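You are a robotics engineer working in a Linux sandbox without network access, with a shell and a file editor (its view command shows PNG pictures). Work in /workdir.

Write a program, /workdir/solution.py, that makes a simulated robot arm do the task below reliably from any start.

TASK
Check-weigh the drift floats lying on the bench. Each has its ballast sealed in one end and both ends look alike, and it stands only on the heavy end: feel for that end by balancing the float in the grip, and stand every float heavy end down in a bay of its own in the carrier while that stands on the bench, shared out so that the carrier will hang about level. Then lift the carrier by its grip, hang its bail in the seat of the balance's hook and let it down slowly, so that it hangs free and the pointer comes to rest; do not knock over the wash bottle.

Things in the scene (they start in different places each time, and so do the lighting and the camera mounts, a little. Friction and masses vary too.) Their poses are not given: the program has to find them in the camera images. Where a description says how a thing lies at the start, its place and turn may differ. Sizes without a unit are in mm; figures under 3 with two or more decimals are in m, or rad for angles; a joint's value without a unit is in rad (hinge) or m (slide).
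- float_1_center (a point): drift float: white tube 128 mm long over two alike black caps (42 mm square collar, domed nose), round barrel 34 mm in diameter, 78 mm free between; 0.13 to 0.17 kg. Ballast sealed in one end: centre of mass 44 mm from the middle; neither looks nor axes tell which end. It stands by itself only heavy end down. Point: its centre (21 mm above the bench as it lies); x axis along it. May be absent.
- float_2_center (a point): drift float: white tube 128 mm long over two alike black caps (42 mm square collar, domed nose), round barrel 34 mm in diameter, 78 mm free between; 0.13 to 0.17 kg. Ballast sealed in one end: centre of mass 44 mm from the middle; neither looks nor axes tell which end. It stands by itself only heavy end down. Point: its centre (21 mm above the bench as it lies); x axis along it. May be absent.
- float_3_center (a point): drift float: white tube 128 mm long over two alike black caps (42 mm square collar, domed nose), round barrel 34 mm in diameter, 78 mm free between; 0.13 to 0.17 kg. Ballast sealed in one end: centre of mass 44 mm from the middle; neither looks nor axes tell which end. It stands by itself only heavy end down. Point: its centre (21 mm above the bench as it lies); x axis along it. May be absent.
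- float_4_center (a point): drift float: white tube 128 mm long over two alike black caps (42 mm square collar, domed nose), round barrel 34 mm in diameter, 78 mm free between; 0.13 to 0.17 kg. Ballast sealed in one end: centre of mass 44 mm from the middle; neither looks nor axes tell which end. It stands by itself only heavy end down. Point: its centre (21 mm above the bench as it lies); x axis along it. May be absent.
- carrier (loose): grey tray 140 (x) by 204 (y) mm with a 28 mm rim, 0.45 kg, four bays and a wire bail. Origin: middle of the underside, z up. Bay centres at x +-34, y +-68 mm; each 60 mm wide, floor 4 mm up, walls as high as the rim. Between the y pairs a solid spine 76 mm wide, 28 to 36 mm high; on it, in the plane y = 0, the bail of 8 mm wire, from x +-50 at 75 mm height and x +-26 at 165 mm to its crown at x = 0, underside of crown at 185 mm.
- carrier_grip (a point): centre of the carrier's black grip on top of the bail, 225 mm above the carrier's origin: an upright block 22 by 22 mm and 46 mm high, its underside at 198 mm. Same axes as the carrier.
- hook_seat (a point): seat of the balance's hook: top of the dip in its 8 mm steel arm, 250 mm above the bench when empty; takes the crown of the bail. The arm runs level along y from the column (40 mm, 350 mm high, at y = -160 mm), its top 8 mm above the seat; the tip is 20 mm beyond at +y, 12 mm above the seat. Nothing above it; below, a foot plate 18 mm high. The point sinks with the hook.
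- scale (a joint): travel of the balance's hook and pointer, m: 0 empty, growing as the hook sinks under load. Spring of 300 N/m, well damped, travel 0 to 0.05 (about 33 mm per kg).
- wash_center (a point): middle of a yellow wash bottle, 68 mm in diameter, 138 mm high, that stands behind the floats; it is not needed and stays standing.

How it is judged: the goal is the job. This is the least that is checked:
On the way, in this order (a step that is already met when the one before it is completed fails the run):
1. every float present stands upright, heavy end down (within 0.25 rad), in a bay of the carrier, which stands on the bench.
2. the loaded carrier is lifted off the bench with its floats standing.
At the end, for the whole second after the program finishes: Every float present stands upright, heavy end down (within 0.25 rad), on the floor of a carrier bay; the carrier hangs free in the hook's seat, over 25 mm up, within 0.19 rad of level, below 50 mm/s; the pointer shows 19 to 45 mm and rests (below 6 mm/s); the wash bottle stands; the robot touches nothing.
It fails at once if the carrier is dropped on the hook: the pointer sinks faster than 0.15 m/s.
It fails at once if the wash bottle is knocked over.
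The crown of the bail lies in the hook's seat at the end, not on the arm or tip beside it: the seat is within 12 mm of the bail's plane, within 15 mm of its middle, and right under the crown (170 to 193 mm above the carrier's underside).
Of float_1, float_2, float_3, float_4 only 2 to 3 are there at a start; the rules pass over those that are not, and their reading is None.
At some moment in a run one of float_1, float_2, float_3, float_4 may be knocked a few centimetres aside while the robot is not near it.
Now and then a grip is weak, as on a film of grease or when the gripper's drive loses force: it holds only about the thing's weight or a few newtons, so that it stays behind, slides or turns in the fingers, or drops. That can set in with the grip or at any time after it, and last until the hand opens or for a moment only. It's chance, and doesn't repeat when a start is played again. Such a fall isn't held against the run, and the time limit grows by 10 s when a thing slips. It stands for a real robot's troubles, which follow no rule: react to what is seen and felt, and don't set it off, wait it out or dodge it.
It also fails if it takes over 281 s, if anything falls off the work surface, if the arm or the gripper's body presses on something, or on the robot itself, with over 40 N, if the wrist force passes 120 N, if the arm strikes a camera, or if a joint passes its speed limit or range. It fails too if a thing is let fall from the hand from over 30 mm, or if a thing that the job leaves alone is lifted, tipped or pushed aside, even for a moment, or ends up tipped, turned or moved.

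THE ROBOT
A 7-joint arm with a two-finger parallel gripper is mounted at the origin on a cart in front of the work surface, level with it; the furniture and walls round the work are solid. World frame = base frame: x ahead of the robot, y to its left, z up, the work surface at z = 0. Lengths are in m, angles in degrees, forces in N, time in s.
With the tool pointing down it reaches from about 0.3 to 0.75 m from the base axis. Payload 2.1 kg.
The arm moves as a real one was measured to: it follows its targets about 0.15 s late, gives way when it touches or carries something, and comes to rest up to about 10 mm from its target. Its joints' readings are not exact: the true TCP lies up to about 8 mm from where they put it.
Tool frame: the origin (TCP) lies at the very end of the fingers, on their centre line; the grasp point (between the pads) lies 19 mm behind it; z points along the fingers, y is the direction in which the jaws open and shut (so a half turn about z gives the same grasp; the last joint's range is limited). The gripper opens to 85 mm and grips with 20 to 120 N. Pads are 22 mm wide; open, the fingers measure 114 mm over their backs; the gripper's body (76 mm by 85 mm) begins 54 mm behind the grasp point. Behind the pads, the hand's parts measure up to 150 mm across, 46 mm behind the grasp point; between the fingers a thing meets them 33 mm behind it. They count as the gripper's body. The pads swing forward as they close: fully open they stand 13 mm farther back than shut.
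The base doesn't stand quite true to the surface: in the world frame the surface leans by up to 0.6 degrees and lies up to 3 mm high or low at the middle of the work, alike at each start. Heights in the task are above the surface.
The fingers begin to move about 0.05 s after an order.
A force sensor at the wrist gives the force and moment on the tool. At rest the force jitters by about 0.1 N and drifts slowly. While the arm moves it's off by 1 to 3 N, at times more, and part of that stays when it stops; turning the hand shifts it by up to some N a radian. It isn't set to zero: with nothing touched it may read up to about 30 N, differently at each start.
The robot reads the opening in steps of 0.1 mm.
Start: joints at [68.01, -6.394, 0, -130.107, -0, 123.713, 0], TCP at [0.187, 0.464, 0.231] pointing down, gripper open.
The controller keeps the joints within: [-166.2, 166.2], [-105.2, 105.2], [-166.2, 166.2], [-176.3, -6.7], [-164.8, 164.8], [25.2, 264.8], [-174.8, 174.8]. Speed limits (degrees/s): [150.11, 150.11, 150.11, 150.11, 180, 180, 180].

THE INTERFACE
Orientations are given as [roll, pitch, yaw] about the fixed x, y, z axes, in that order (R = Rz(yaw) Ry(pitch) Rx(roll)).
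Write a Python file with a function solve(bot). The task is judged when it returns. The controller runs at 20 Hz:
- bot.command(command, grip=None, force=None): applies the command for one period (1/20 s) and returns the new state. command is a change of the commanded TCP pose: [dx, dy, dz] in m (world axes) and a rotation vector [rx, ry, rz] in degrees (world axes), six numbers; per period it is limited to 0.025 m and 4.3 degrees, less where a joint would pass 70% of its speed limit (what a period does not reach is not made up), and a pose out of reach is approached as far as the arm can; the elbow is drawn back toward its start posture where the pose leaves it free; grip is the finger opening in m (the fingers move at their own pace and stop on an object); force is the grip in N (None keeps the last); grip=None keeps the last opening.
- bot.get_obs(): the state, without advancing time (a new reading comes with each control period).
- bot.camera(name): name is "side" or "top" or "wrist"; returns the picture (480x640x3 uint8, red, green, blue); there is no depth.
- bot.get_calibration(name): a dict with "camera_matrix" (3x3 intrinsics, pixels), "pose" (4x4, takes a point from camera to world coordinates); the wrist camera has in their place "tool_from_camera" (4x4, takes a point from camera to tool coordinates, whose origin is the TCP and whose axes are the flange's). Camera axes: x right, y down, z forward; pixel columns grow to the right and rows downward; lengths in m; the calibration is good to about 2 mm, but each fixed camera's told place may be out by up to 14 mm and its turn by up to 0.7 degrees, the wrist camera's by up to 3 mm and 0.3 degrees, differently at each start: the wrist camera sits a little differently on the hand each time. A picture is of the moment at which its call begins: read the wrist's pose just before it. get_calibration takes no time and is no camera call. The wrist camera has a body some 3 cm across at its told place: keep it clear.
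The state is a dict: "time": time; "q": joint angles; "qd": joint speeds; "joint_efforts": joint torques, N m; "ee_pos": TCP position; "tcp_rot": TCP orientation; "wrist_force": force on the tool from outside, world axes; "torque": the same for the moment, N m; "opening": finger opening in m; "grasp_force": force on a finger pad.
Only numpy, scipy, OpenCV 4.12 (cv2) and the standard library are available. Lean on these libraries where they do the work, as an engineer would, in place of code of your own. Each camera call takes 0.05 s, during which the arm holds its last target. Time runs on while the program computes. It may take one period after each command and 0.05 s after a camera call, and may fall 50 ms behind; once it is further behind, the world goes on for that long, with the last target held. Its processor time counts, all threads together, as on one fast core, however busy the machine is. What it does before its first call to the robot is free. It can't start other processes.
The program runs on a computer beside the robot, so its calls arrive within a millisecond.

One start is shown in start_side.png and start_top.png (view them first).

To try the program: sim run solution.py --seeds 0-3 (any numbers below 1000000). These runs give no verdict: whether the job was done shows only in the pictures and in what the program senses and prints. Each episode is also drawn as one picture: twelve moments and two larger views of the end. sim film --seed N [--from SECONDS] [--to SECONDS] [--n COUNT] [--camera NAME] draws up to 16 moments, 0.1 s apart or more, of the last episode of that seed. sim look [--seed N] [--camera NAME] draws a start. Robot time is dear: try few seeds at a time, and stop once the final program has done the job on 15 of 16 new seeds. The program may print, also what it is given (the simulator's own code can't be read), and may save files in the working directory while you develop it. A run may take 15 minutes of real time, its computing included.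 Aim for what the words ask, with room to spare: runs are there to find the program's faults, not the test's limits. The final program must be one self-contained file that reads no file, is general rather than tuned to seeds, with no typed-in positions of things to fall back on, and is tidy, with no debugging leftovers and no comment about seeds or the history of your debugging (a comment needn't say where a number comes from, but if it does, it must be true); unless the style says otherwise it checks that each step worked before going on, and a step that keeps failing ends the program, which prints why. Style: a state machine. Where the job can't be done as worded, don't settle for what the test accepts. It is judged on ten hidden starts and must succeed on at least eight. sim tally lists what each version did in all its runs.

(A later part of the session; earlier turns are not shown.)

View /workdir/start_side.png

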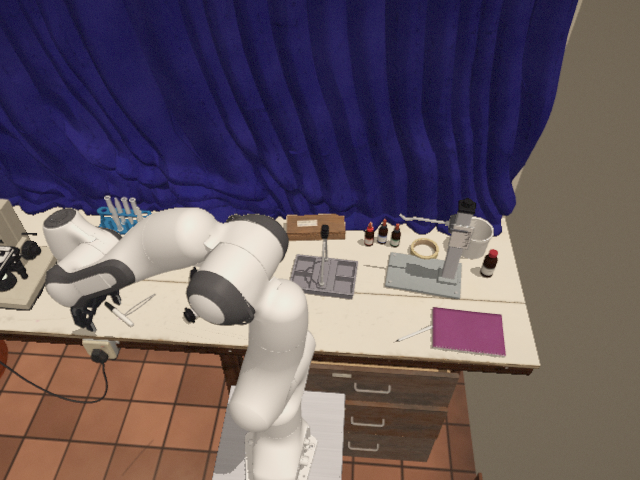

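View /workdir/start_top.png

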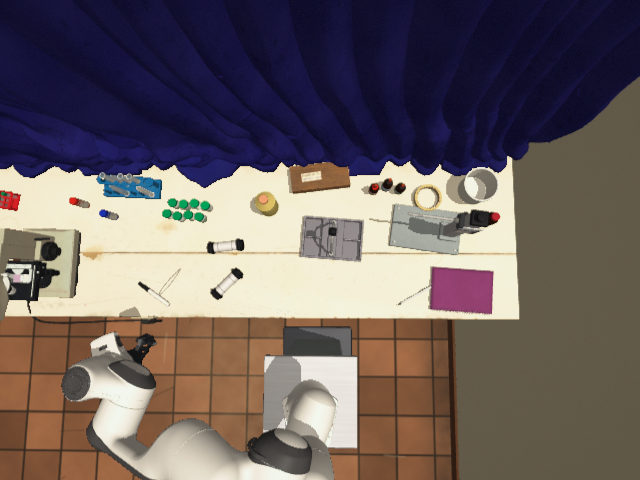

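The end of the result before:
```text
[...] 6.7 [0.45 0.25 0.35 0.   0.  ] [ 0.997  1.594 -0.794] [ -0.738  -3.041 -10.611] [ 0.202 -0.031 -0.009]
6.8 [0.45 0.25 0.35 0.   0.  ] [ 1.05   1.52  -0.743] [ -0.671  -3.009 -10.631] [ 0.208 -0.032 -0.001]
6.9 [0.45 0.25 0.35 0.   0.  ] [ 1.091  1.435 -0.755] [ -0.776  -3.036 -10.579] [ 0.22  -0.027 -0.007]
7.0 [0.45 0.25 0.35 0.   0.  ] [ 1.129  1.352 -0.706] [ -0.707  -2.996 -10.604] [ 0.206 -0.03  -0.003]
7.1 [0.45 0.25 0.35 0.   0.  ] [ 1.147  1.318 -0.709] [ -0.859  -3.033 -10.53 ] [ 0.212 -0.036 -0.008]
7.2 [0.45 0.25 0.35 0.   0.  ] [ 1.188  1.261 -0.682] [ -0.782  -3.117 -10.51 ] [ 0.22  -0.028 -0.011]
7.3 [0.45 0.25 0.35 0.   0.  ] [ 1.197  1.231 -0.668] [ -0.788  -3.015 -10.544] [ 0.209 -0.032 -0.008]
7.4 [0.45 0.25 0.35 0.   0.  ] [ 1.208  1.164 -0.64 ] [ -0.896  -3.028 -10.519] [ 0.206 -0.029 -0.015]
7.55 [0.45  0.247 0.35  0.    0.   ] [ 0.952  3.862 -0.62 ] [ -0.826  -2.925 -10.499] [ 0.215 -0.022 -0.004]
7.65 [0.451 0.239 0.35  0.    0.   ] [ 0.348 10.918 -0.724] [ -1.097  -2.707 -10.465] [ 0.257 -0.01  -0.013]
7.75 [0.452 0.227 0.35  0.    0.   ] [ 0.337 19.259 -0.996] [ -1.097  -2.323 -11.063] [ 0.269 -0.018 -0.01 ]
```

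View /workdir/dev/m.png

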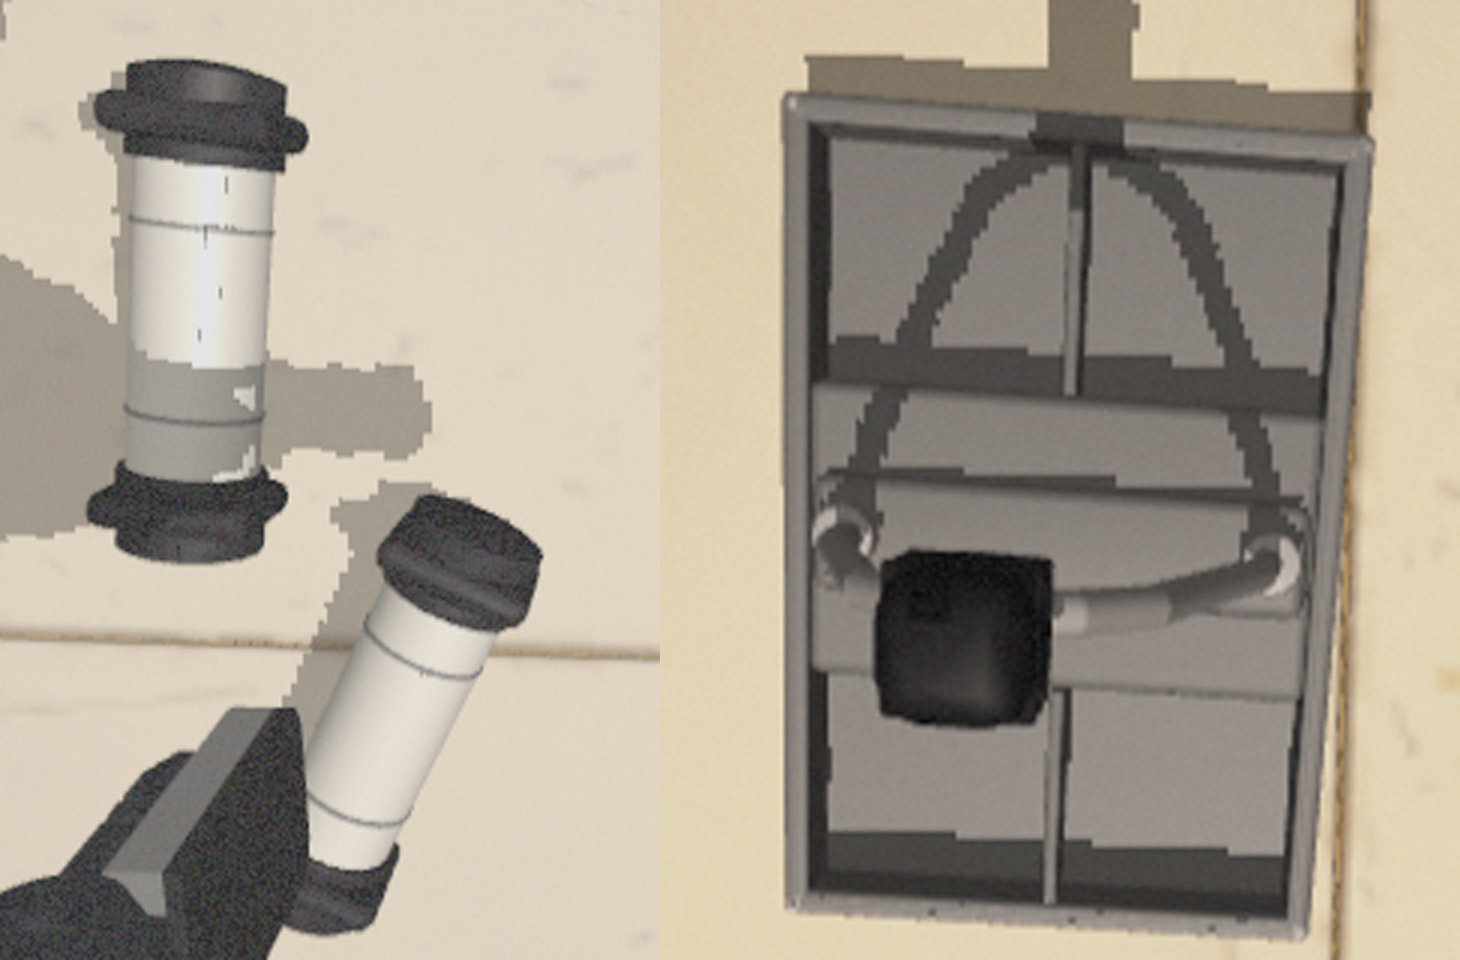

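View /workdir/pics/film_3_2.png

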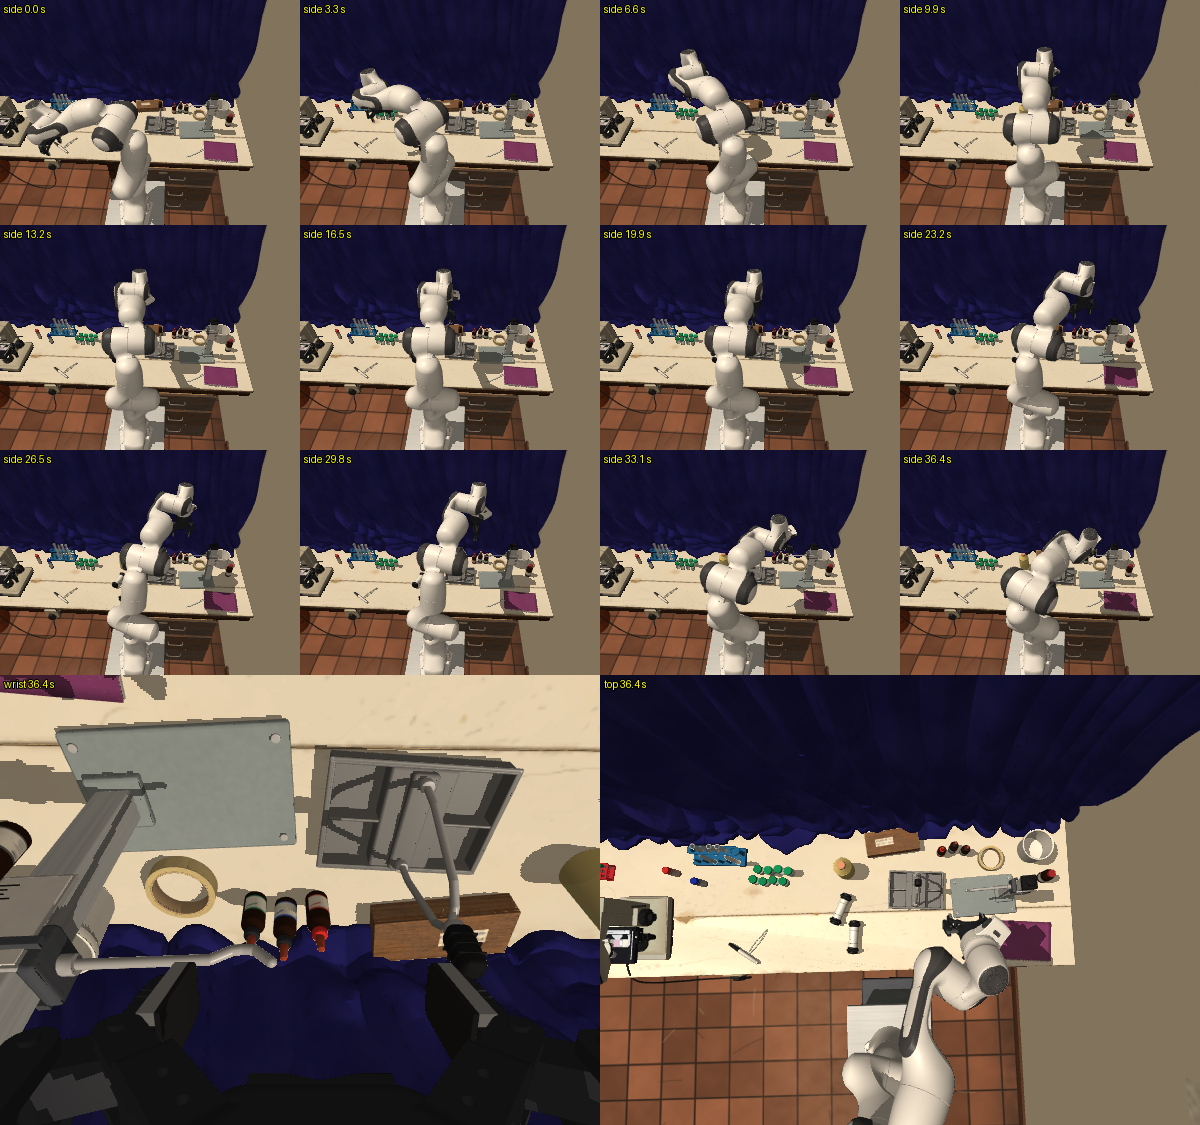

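```bash
cd /workdir; cat > dev/base2.py <<'E'
import numpy as np, cv2, pickle, os
from scipy.spatial.transform import Rotation as Rot
np.set_printoptions(precision=4,suppress=True,linewidth=200)
def rot(yaw,pitch): return Rot.from_euler('xyz',[180,pitch,yaw],degrees=True)
class Arm:
    def __init__(s,bot):
        s.bot=bot; s.o=bot.get_obs(); s.c=np.r_[s.o['ee_pos'],s.o['tcp_rot'][2],0.]; s.log=[]; s.shots=[]
        s.sent=(s.c[:3].copy(),rot(*s.c[3:])); s.trim=np.zeros(6); s.hist=[s.c]*5; s.gain=np.full(6,.13)
    def err(s,c=None):
        c=s.c if c is None else c
        return np.r_[c[:3]-s.o['ee_pos'],(rot(*c[3:])*Rot.from_euler('xyz',s.o['tcp_rot'],degrees=True).inv()).as_rotvec(degrees=True)]
    def step(s,c,grip=None,force=None,hold=False):
        c=np.array(c,float)
        v=np.abs(s.hist[-1]-s.hist[-5])/.2
        if not hold and np.linalg.norm(v[:3])<.1 and max(v[3:])<25:
            s.trim+=s.gain*s.err(np.mean(s.hist[-5:-1],0))
            s.trim=np.clip(s.trim,-np.r_[[.015]*3,[3]*3],np.r_[[.015]*3,[3]*3])
        p=c[:3]+s.trim[:3]; R=Rot.from_rotvec(s.trim[3:],degrees=True)*rot(*c[3:])
        s.o=s.bot.command(np.r_[p-s.sent[0],(R*s.sent[1].inv()).as_rotvec(degrees=True)],grip,force); s.sent=(p,R); s.c=c; s.hist=s.hist[1:]+[c]; s.log.append((s.c,s.o,s.trim.copy()))
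    def wait(s,t,grip=None,force=None,hold=True):
        for _ in range(int(t*20)): s.step(s.c,grip,force,hold)
    def settle(s):
        t=s.o['time']
        for i in range(50):
            s.step(s.c); e=s.err()
            if i>4 and np.linalg.norm(e[:3])<.001 and np.linalg.norm(e[3:])<.4: break
        s.wait(.25); print('  settle',round(s.o['time']-t,2),s.err()*[1e3,1e3,1e3,1,1,1],s.o['q'].round())
    def move(s,g,v=.25,w=70,grip=None):
        g=np.array(g,float); a=s.c.copy()
        T=max(.4,1.5*np.linalg.norm(g[:3]-a[:3])/v,1.5*np.linalg.norm(g[3:]-a[3:])/w); n=int(T*20)+1
        for i in range(1,n+1):
            u=i/n; s.step(a+(g-a)*u*u*(3-2*u),grip)
    def ft(s,t=.5):
        r=[]
        for _ in range(int(t*20)): s.step(s.c,hold=True); r.append(np.r_[s.o['wrist_force'],s.o['torque']])
        return np.mean(r,0)
    def touch(s,zmin,thr=3.5,v=.02):
        f0=s.ft(.2)
        while s.c[2]>zmin:
            s.step(s.c-[0,0,v/20,0,0])
            if s.o['wrist_force'][2]-f0[2]>thr: break
        z=s.o['ee_pos'][2]; print('touch',z,s.c[2],s.o['time']); s.step(np.r_[s.c[:2],s.c[2]+.003,s.c[3:]],hold=True); print(s.ft(.4)-f0,s.o['ee_pos']); return z
    def shot(s,name='wrist'):
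        o=s.bot.get_obs(); cal=s.bot.get_calibration(name)
        if name=='wrist':
            T=np.eye(4); T[:3,:3]=Rot.from_euler('xyz',o['tcp_rot'],degrees=True).as_matrix(); T[:3,3]=o['ee_pos']; P=T@cal['tool_from_camera']
        else: P=cal['pose']
        s.shots.append(dict(name=name,img=s.bot.camera(name),K=cal['camera_matrix'],P=P,o=o)); return s.shots[-1]
    def save(s,tag):
        pickle.dump((s.shots,s.log),open(f'/workdir/dev/{tag}.pk','wb'))
def back(sh,uv,z):
    d=sh['P'][:3,:3]@np.linalg.solve(sh['K'],[*uv,1]); return sh['P'][:3,3]+d*(z-sh['P'][2,3])/d[2]
E
python3 -c "
exec(open('dev/base2.py').read())
s,l=pickle.load(open('dev/s_0.pk','rb'))
print(back(s[3],(177,106),.021),back(s[3],(173,241),.021), back(s[4],(210,104),.021),back(s[4],(209,198),.021))
for uv in [(212,43),(358,54),(342,254),(212,247)]: print(back(s[7],uv,.028))
for uv in [(101,97),(307,95),(310,221),(117,226)]: print(back(s[9],uv,.018))
print(back(s[9],(277,188),.258),back(s[9],(250,185),.246),back(s[9],(55,190),.254))
for uv in [(150,0),(150,317),(519,318),(512,160),(80,250)]: print(back(s[0],uv,0))
"
```

```text
[0.3657 0.1309 0.021 ] [0.4703 0.1203 0.021 ] [0.3687 0.1287 0.021 ] [0.4715 0.1214 0.021 ]
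[ 0.6501 -0.2308  0.028 ]
[ 0.5054 -0.2195  0.028 ]
[ 0.521  -0.0115  0.028 ]
[ 0.6658 -0.0217  0.028 ]
[ 0.4856 -0.5053  0.018 ]
[ 0.4794 -0.2662  0.018 ]
[ 0.6283 -0.2612  0.018 ]
[ 0.6394 -0.5038  0.018 ]
[ 0.553  -0.2743  0.258 ] [ 0.5531 -0.2937  0.246 ] [ 0.5576 -0.4198  0.254 ]
[1.4937 0.5767 0.    ]
[0.2932 0.5635 0.    ]
[ 0.2505 -0.7404  0.    ]
[ 0.821  -0.7597  0.    ]
[0.5393 0.8191 0.    ]
```

```bash
cd /workdir; cat dev/base2.py > dev/p2.py; cat >> dev/p2.py <<'E'
def u(a): return np.array([np.cos(np.radians(a)),np.sin(np.radians(a)),0])
def solve(bot):
    a=Arm(bot)
    c=np.array([.418,.126,0]); y=-6
    a.move([.3,.42,.25,50,0]); a.move([*(c+.05*u(y))[:2],.16,y,0]); a.settle(); a.shot()
    a.move([*c[:2],.06,y,0],grip=.065); a.settle(); f0=a.ft(); a.shot()
    a.move([*c[:2],.009,y,0],v=.06); a.settle(); f1=a.ft(); a.shot()
    a.wait(1,0,40); f2=a.ft(); print(a.o['opening'],a.o['grasp_force']); a.shot()
    a.move([*c[:2],.03,y,0],v=.06); a.wait(.5); f3=a.ft()
    a.move([*c[:2],.06,y,0],v=.06); a.settle(); f4=a.ft(); a.shot()
    print('ft',f1-f0,f2-f1,f3-f1,f4-f0,sep='\n')
    m=(f4-f0)[3:]; hs=np.sign(m@u(y+90)); print('heavy',hs)
    y=-30 if hs<0 else 150; h=u(150)
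    S=np.array([.42,.28,0])
    a.move([*S[:2],.06,y,0]); a.settle(); print(a.ft()-f0); a.move([*S[:2],.022,y,0],v=.1); z=a.touch(-.005); a.wait(.6,.07); a.shot()
    sg=-hs
    ax=z+.012
    def tz(p): return rot(y,p).as_matrix()[:,2]
    p=35*sg
    g=S+h*.006+[0,0,ax]+.011*tz(p)
    a.move([*(g-.04*tz(p)),y,p]); a.settle(); a.shot(); a.move([*g,y,p],v=.06); a.settle(); a.shot(); a.wait(1,0,60); print(a.o['opening'],a.o['grasp_force'])
    a.move([*g[:2],.06,y,p]); a.shot(); p=-55*sg
    a.move([*g[:2],.085,y,p],w=45); a.settle(); a.shot(); a.shot('top'); a.move([*g[:2],.065,y,p],v=.1); a.touch(.03); a.shot(); a.wait(.6,.085); a.shot()
    top=a.c[:3]-.011*tz(p)
    a.move([*(a.c[:3]-.07*tz(p)),y,p],v=.1)
    for i in range(4): a.shot(); a.wait(.15)
    a.move([*a.c[:2],.2,y,p]); y=60; a.move([*(top+.05*u(y))[:2],.2,y,0]); a.settle(); a.shot()
    a.move([*top[:2],.17,y,0]); a.settle(); a.shot(); print(top)
    a.move([*top[:2],.10,y,0],v=.06);a.settle(); a.shot(); a.wait(1,0,40); print(a.o['opening'],a.o['grasp_force']); a.shot()
    a.move([*top[:2],.15,y,0]); a.settle(); a.shot()
    a.move([*top[:2],.112,y,0]); a.touch(.08); 
    for w in (.046,.05,.054): a.wait(.5,w); print(a.o['opening'],a.o['grasp_force'])
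    a.move([*top[:2],.2,y,0],v=.1); a.shot()
    a.save('e1')
E
sim run dev/p2.py --seeds 2
cat > dev/mont.py <<'E'
import pickle,cv2,numpy as np,sys
s,l=pickle.load(open(f'dev/{sys.argv[1]}.pk','rb'))
if len(sys.argv)>2: s=s[int(sys.argv[2]):int(sys.argv[3])]
c=[cv2.putText(cv2.resize(x['img'][...,::-1],(400,300),interpolation=cv2.INTER_AREA),f"{i} {x['o']['time']:.1f}",(5,20),0,.7,(0,0,255),2) for i,x in enumerate(s)]
while len(c)%5: c.append(c[0]*0)
cv2.imwrite('dev/m.png',np.vstack([np.hstack(c[i:i+5]) for i in range(0,len(c),5)]))
E
python3 dev/mont.py e1
```

View /workdir/dev/m.png

```text
seed 2: ran (66.02 s, 0.07 s of it while the program computed)
  peaks (forces smoothed over 0.04 s; joint_speed as a share of its limit): {'wrist_N': 7.75, 'joint_speed': 0.7}
  printed:
      settle 1.5 [-0.495  -0.1158 -0.1374  0.0048 -0.0215  0.073 ] [  26.   -3.  -11. -138.   -1.  135.   21.]
      settle 2.2 [-0.6596 -0.4121 -0.0447 -0.152   0.3139  0.0374] [  21.    3.   -4. -150.    1.  153.   22.]
      settle 2.0 [-0.3026 -0.0447 -0.2447 -0.0352  0.1978  0.0266] [  18.   12.   -1. -149.    1.  161.   22.]
    0.032718000000000004 40.13484477996826
      settle 2.05 [ 0.1089  0.049   0.3669  0.0279 -0.0764 -0.1037] [  18.    3.   -1. -150.    0.  153.   23.]
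    ft
    [ 0.1616 -0.1421 -0.0543  0.0026 -0.0048  0.0008]
    [ 0.1059  0.0767 -0.6105 -0.011  -0.0431  0.0033]
    [ 0.0481  0.1551 -1.4498 -0.0164 -0.0616  0.0026]
    [-0.0122 -0.0743 -1.464  -0.0036 -0.0857 -0.0029]
    heavy -1.0
      settle 2.75 [-0.615  -0.0791  0.0487  0.1331 -0.0472 -0.0588] [  31.   12.    3. -136.   -1.  148.   65.]
    [-0.0168 -0.0721 -1.4411 -0.046  -0.1632  0.018 ]
    touch 0.010031663857440969 0.006999999999999986 24.0
    [-0.1372  0.1225  2.0751  0.0041  0.1242  0.0095] [0.4204 0.2808 0.01  ]
      settle 2.75 [ 1.2559 -0.3381 -1.2196 -0.191  -0.4066 -0.1445] [  11.   29.   10. -113.   24.  116.   35.]
      settle 2.3 [-0.2697 -0.7447  0.2563 -0.0441  0.1549  0.0563] [  11.   31.   12. -117.   25.  122.   35.]
    0.032053000000000005 60.40732026100159
      settle 2.35 [ 0.0357 -0.1269 -0.3737 -0.2593  0.2226  0.0037] [  62.   15.   -6. -139.  -75.  124.  149.]
    touch 0.05530506544891034 0.05199999999999999 40.35
    [-0.4976  0.0514  2.3445 -0.2758 -0.3147 -0.061 ] [0.4099 0.2865 0.0555]
      settle 2.45 [ 0.9113 -0.7978 -0.192  -0.2619 -0.2839 -0.0141] [  55.    3.  -17. -124.    1.  127.  -23.]
      settle 2.3 [-0.7007  0.103   0.2315  0.025   0.2672  0.0086] [  43.   -2.   -7. -135.   -1.  133.  -24.]
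    [0.4015 0.2907 0.0613]
      settle 2.75 [-0.4937 -0.9739  0.5513 -0.2002 -0.0119  0.0037] [  38.    6.   -2. -138.    1.  144.  -25.]
    0.041097 40.54375408217311
      settle 1.8 [-0.2166 -0.1376  0.2039  0.0065 -0.046  -0.2403] [  37.   -0.   -2. -136.    0.  136.  -24.]
    touch 0.09971177604158986 0.09499999999999999 61.1
    [-0.6515 -0.4802  5.2365 -0.179   0.3957 -0.0108] [0.4014 0.2903 0.0997]
    0.046018 0.017723373193803127
    0.050008000000000004 0.00833229773434141
    0.053998000000000004 0.0057982552527846565
seed 2 drawn, picture: /workdir/pics/film_4_2.png
1 run
```

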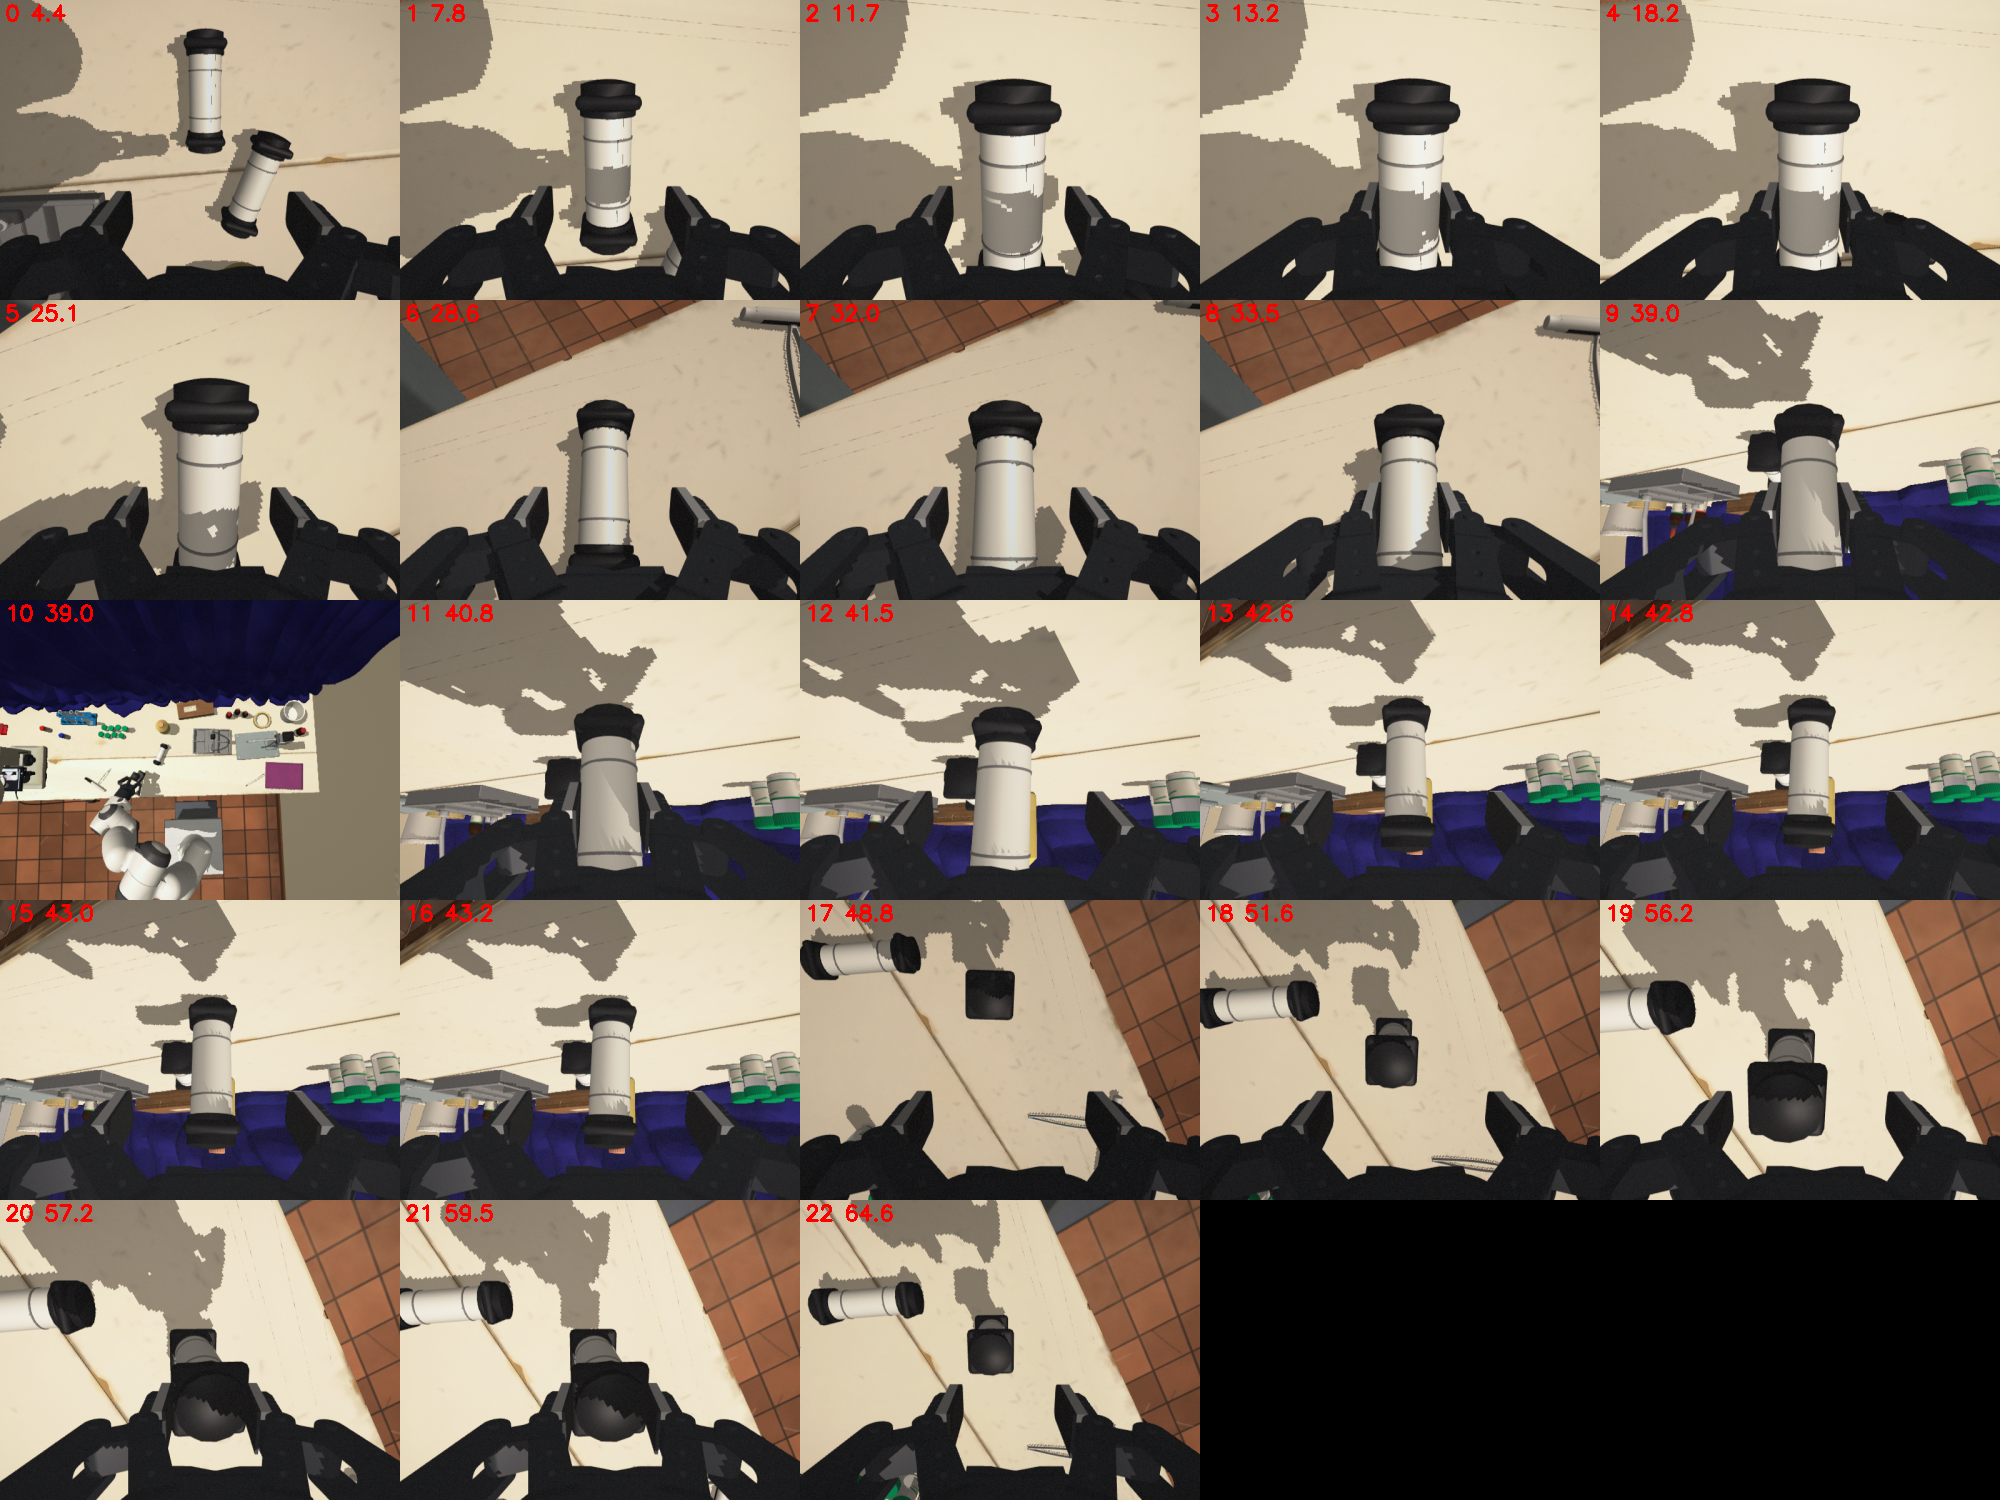

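```bash
cd /workdir; cat > dev/plot.py <<'E'
import cv2,numpy as np
def plot(t,series,fn='dev/m.png',W=1900,H=260):
    rows=[]
    for name,y,lim in series:
        y=np.array(y).reshape(len(t),-1); im=np.full((H,W,3),255,np.uint8)
        lo,hi=lim if lim else (y.min(),y.max())
        X=(t-t[0])/(t[-1]-t[0])*(W-1)
        for s in range(int(t[0])+1,int(t[-1])+1):
            x=int((s-t[0])/(t[-1]-t[0])*(W-1)); cv2.line(im,(x,0),(x,H),(230,230,230))
            if s%(2 if t[-1]-t[0]<80 else 10)==0: cv2.putText(im,str(s),(x,H-3),0,.4,(0,0,0))
        y0=int((hi)/(hi-lo)*H); cv2.line(im,(0,y0),(W,y0),(150,150,150))
        for k in range(y.shape[1]):
            cv2.polylines(im,[np.c_[X,np.clip((hi-y[:,k])/(hi-lo),0,1)*(H-1)].astype(np.int32)],False,[(0,0,255),(0,160,0),(255,0,0),(0,160,200),(200,0,200),(160,160,0),(0,0,0)][k],1,cv2.LINE_AA)
        cv2.putText(im,f'{name} [{lo:.3g},{hi:.3g}]',(5,15),0,.5,(0,0,0)); im[-1]=0; rows.append(im)
    cv2.imwrite(fn,np.vstack(rows))
E
python3 -c "
exec(open('dev/base2.py').read());exec(open('dev/plot.py').read())
s,l=pickle.load(open('dev/e1.pk','rb'))
l=l[:900]
t=np.array([x[1]['time'] for x in l]);c=np.array([x[0] for x in l]);g=lambda k:np.array([x[1][k] for x in l]);tr=np.array([x[2] for x in l])
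cd=np.vstack([c[:1]]*3+[c[:-3]])
plot(t,[('c',c[:,:3],None),('err',(g('ee_pos')-cd[:,:3])*1e3,(-10,10)),('trim',tr[:,:3]*1e3,(-15,15)),('trimr',tr[:,3:],(-3,3)),('qd',g('qd'),(-130,130)),('F',g('wrist_force')-g('wrist_force')[0],(-5,5)),('M',g('torque')-g('torque')[0],(-.6,.6))])
"
```

View /workdir/dev/m.png

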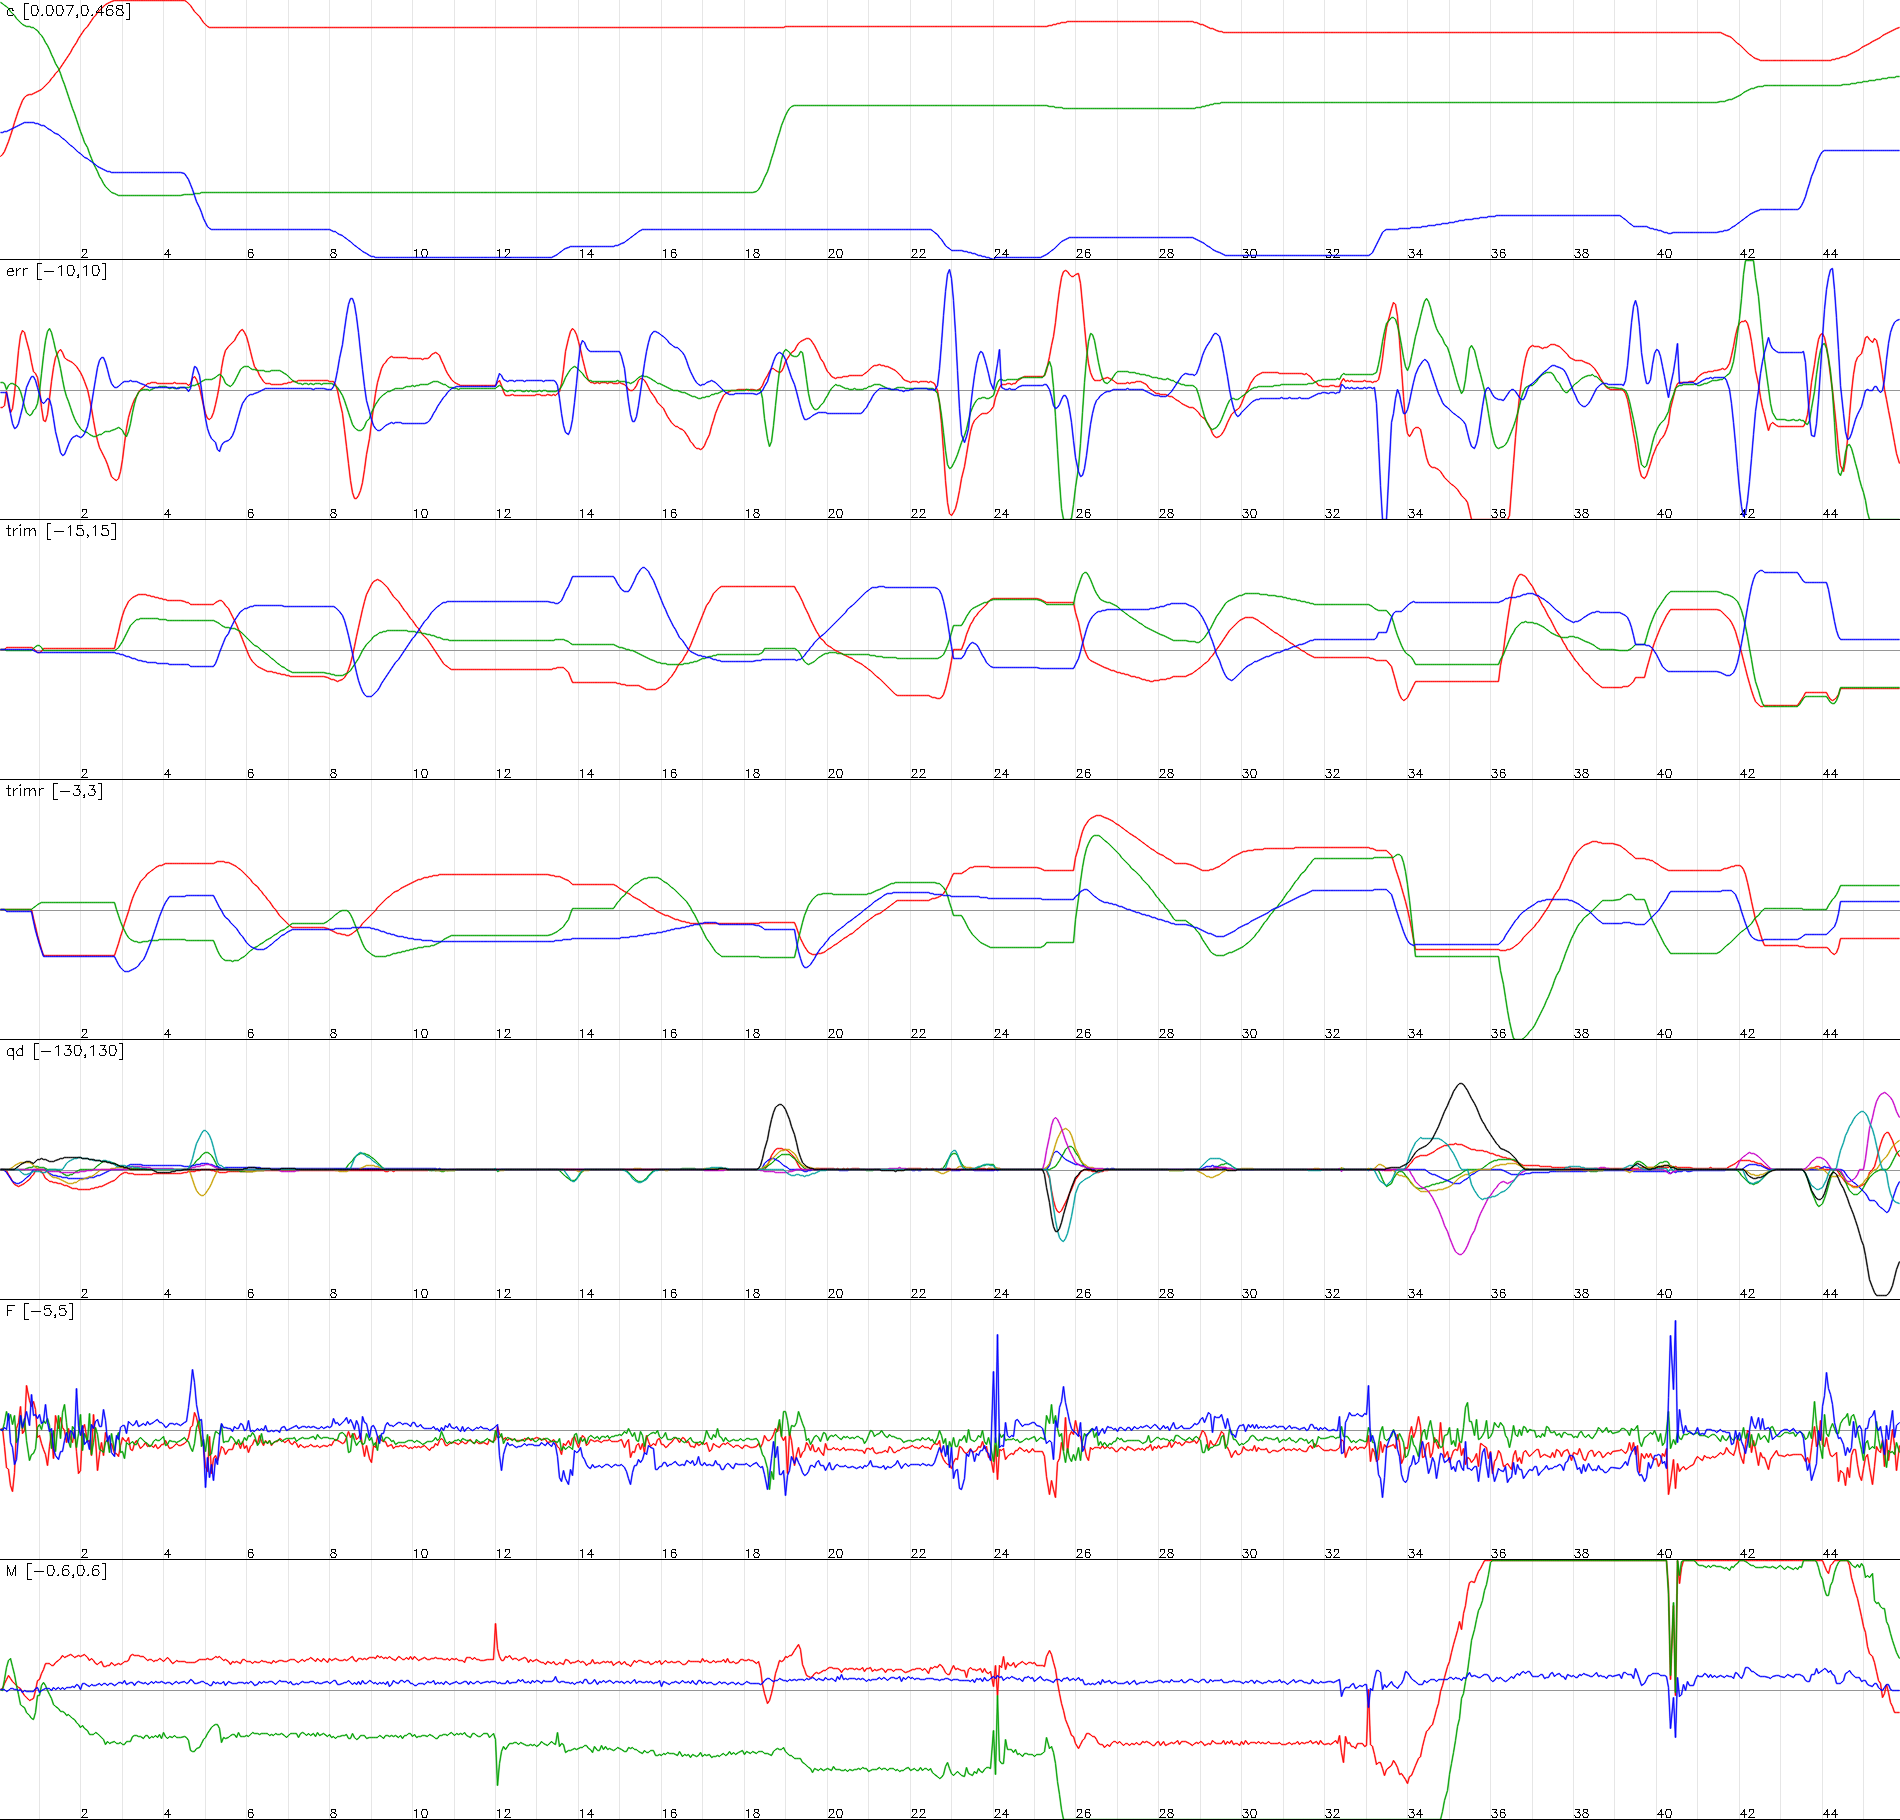

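```bash
cd /workdir; cat > dev/ident.py <<'E'
exec(open('dev/base2.py').read());exec(open('dev/plot.py').read())
def jac(q):
    q=np.radians(q);T=np.eye(4);Z=[];O=[]
    for a,d,al,t in zip([0,0,0,.0825,-.0825,0,.088],[.333,0,.316,0,.384,0,.2804],np.pi/2*np.array([0,-1,1,1,-1,1,1]),q):
        ca,sa,c,s_=np.cos(al),np.sin(al),np.cos(t),np.sin(t)
        T=T@np.array([[c,-s_,0,a],[s_*ca,c*ca,-sa,-d*sa],[s_*sa,c*sa,ca,d*ca],[0,0,0,1]]);Z.append(T[:3,2]);O.append(T[:3,3])
    Z=np.array(Z);O=np.array(O)
    return np.vstack([np.cross(Z,O[-1]-O).T,Z.T])
if __name__=='__main__':
  for f,n in (('s_0',9999),('e1',880)):
    s,l=pickle.load(open(f'dev/{f}.pk','rb')); l=l[:n]
    t=np.array([x[1]['time'] for x in l]);c=np.array([x[0] for x in l]);g=lambda k:np.array([x[1][k] for x in l]);tr=np.array([x[2] if len(x)>2 else np.zeros(6) for x in l])
    q=g('q');qd=np.gradient(q,t,axis=0);qdd=np.gradient(qd,t,axis=0)
    E=np.array([np.r_[c[i,:3]+tr[i,:3]-l[i][1]['ee_pos'],(Rot.from_rotvec(tr[i,3:],degrees=True)*rot(*c[i,3:])*Rot.from_euler('xyz',l[i][1]['tcp_rot'],degrees=True).inv()).as_rotvec()] for i in range(len(l))])
    J=np.array([jac(x) for x in q]); W=np.array([1,1,1,.3,.3,.3])
    S=np.zeros_like(q)
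    for i in range(1,len(q)): S[i]=np.clip(S[i-1]+(q[i]-q[i-1])/.05,-1,1)
    ok=(np.abs(qd)>1).sum(1)>=4
    A=np.concatenate([J*np.radians(x)[:,None,:] for x in (S,qd,qdd)],2)*W[None,:,None]
    x=np.linalg.lstsq(A[ok].reshape(-1,21),(E*W)[ok].ravel(),rcond=None)[0]; print(x.reshape(3,7))
    r=E*W-A@x; print(r[ok].std(0)*1e3,r[~ok].std(0)*1e3,(E*W)[~ok].std(0)*1e3)
E
python3 dev/ident.py
```

```text
[[ 0.0469  0.0199  0.0748 -0.0063  0.5022  0.4213  1.0767]
 [ 0.1408  0.1773  0.1228  0.1814  0.2353  0.2198  0.185 ]
 [ 0.0118  0.0137  0.0122  0.0141  0.0097  0.0166  0.0106]]
[4.817  2.0747 2.3428 2.4542 3.1116 1.7901] [4.0385 1.5884 1.1851 2.3446 2.41   2.4549] [ 4.1662  3.7882  1.916   3.7609  2.9651 23.3973]
[[ 0.1793  0.0304  0.003  -0.0755  0.5339  0.6156  0.838 ]
 [ 0.1324  0.1611  0.1541  0.1687  0.2097  0.1778  0.197 ]
 [ 0.0076  0.0111  0.0093  0.0107  0.0012  0.0082  0.0047]]
[4.4806 4.1435 3.769  4.5867 4.0075 3.1113] [4.1292 2.1331 3.5173 2.5077 3.2262 2.3611] [5.1296 3.2756 5.9303 3.9561 4.275  3.5942]
```

```bash
cd /workdir; cat dev/base2.py > dev/p3.py; cat >> dev/p3.py <<'E'
class A2(Arm):
    kp=0;ki=.13
    def step(s,c,grip=None,force=None,hold=False):
        c=np.array(c,float)
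        ref=np.array([.1,.2,.25,.25,.2])@np.array(s.hist[::-1]) if 0 else np.array([.08,.14,.2,.22,.17,.12,.07])@np.array(s.h7[::-1])
        e=s.err(ref); lim=np.r_[[.006]*3,[1.5]*3]; e=np.clip(e,-lim,lim)
        s.trim+=s.ki*e
        s.trim=np.clip(s.trim,-np.r_[[.02]*3,[3]*3],np.r_[[.02]*3,[3]*3])
        t=s.trim+s.kp*e
        p=c[:3]+t[:3]; R=Rot.from_rotvec(t[3:],degrees=True)*rot(*c[3:])
        s.o=s.bot.command(np.r_[p-s.sent[0],(R*s.sent[1].inv()).as_rotvec(degrees=True)],grip,force); s.sent=(p,R); s.c=c; s.h7=s.h7[1:]+[c]; s.log.append((s.c,s.o,t,s.err(ref)))
def solve(bot):
    a=A2(bot); a.h7=[a.c]*7
    a.move([.3,.42,.25,50,0]); a.move([.45,.25,.2,0,0]); a.wait(1)
    for a.kp,a.ki in ((0,.2),(.8,.25),(1.5,.35),(2.2,.5)):
        print(a.o['time'],a.kp)
        a.move([.52,.25,.16,40,0]); a.wait(1.2); a.move([.52,.25,.1,40,0],v=.06); a.wait(1.2); a.move([.52,.25,.16,40,0],v=.06); a.wait(1.2);a.move([.45,.25,.2,0,0]); a.wait(1.2)
    a.save('e2')
E
sim run dev/p3.py --seeds 2; python3 -c "
exec(open('dev/base2.py').read());exec(open('dev/plot.py').read())
s,l=pickle.load(open('dev/e2.pk','rb'))
t=np.array([x[1]['time'] for x in l]);c=np.array([x[0] for x in l]);g=lambda k:np.array([x[1][k] for x in l]);tr=np.array([x[2] for x in l]);e=np.array([x[3] for x in l])
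plot(t,[('c',c[:,:3],None),('err',e[:,:3]*1e3,(-8,8)),('errr',e[:,3:],(-2,2)),('trim',tr[:,:3]*1e3,(-15,15)),('qd',g('qd'),(-30,30)),('F',g('wrist_force')-g('wrist_force')[0],(-5,5))])
"
```

View /workdir/dev/m.png

```text
seed 2: ran (43.25 s)
  peaks (forces smoothed over 0.04 s; joint_speed as a share of its limit): {'wrist_N': 10.89, 'joint_speed': 0.68}
  printed:
    3.15 0
    12.85 0.8
    22.55 1.5
    32.25 2.2
seed 2 drawn, picture: /workdir/pics/film_5_2.png
1 run
```

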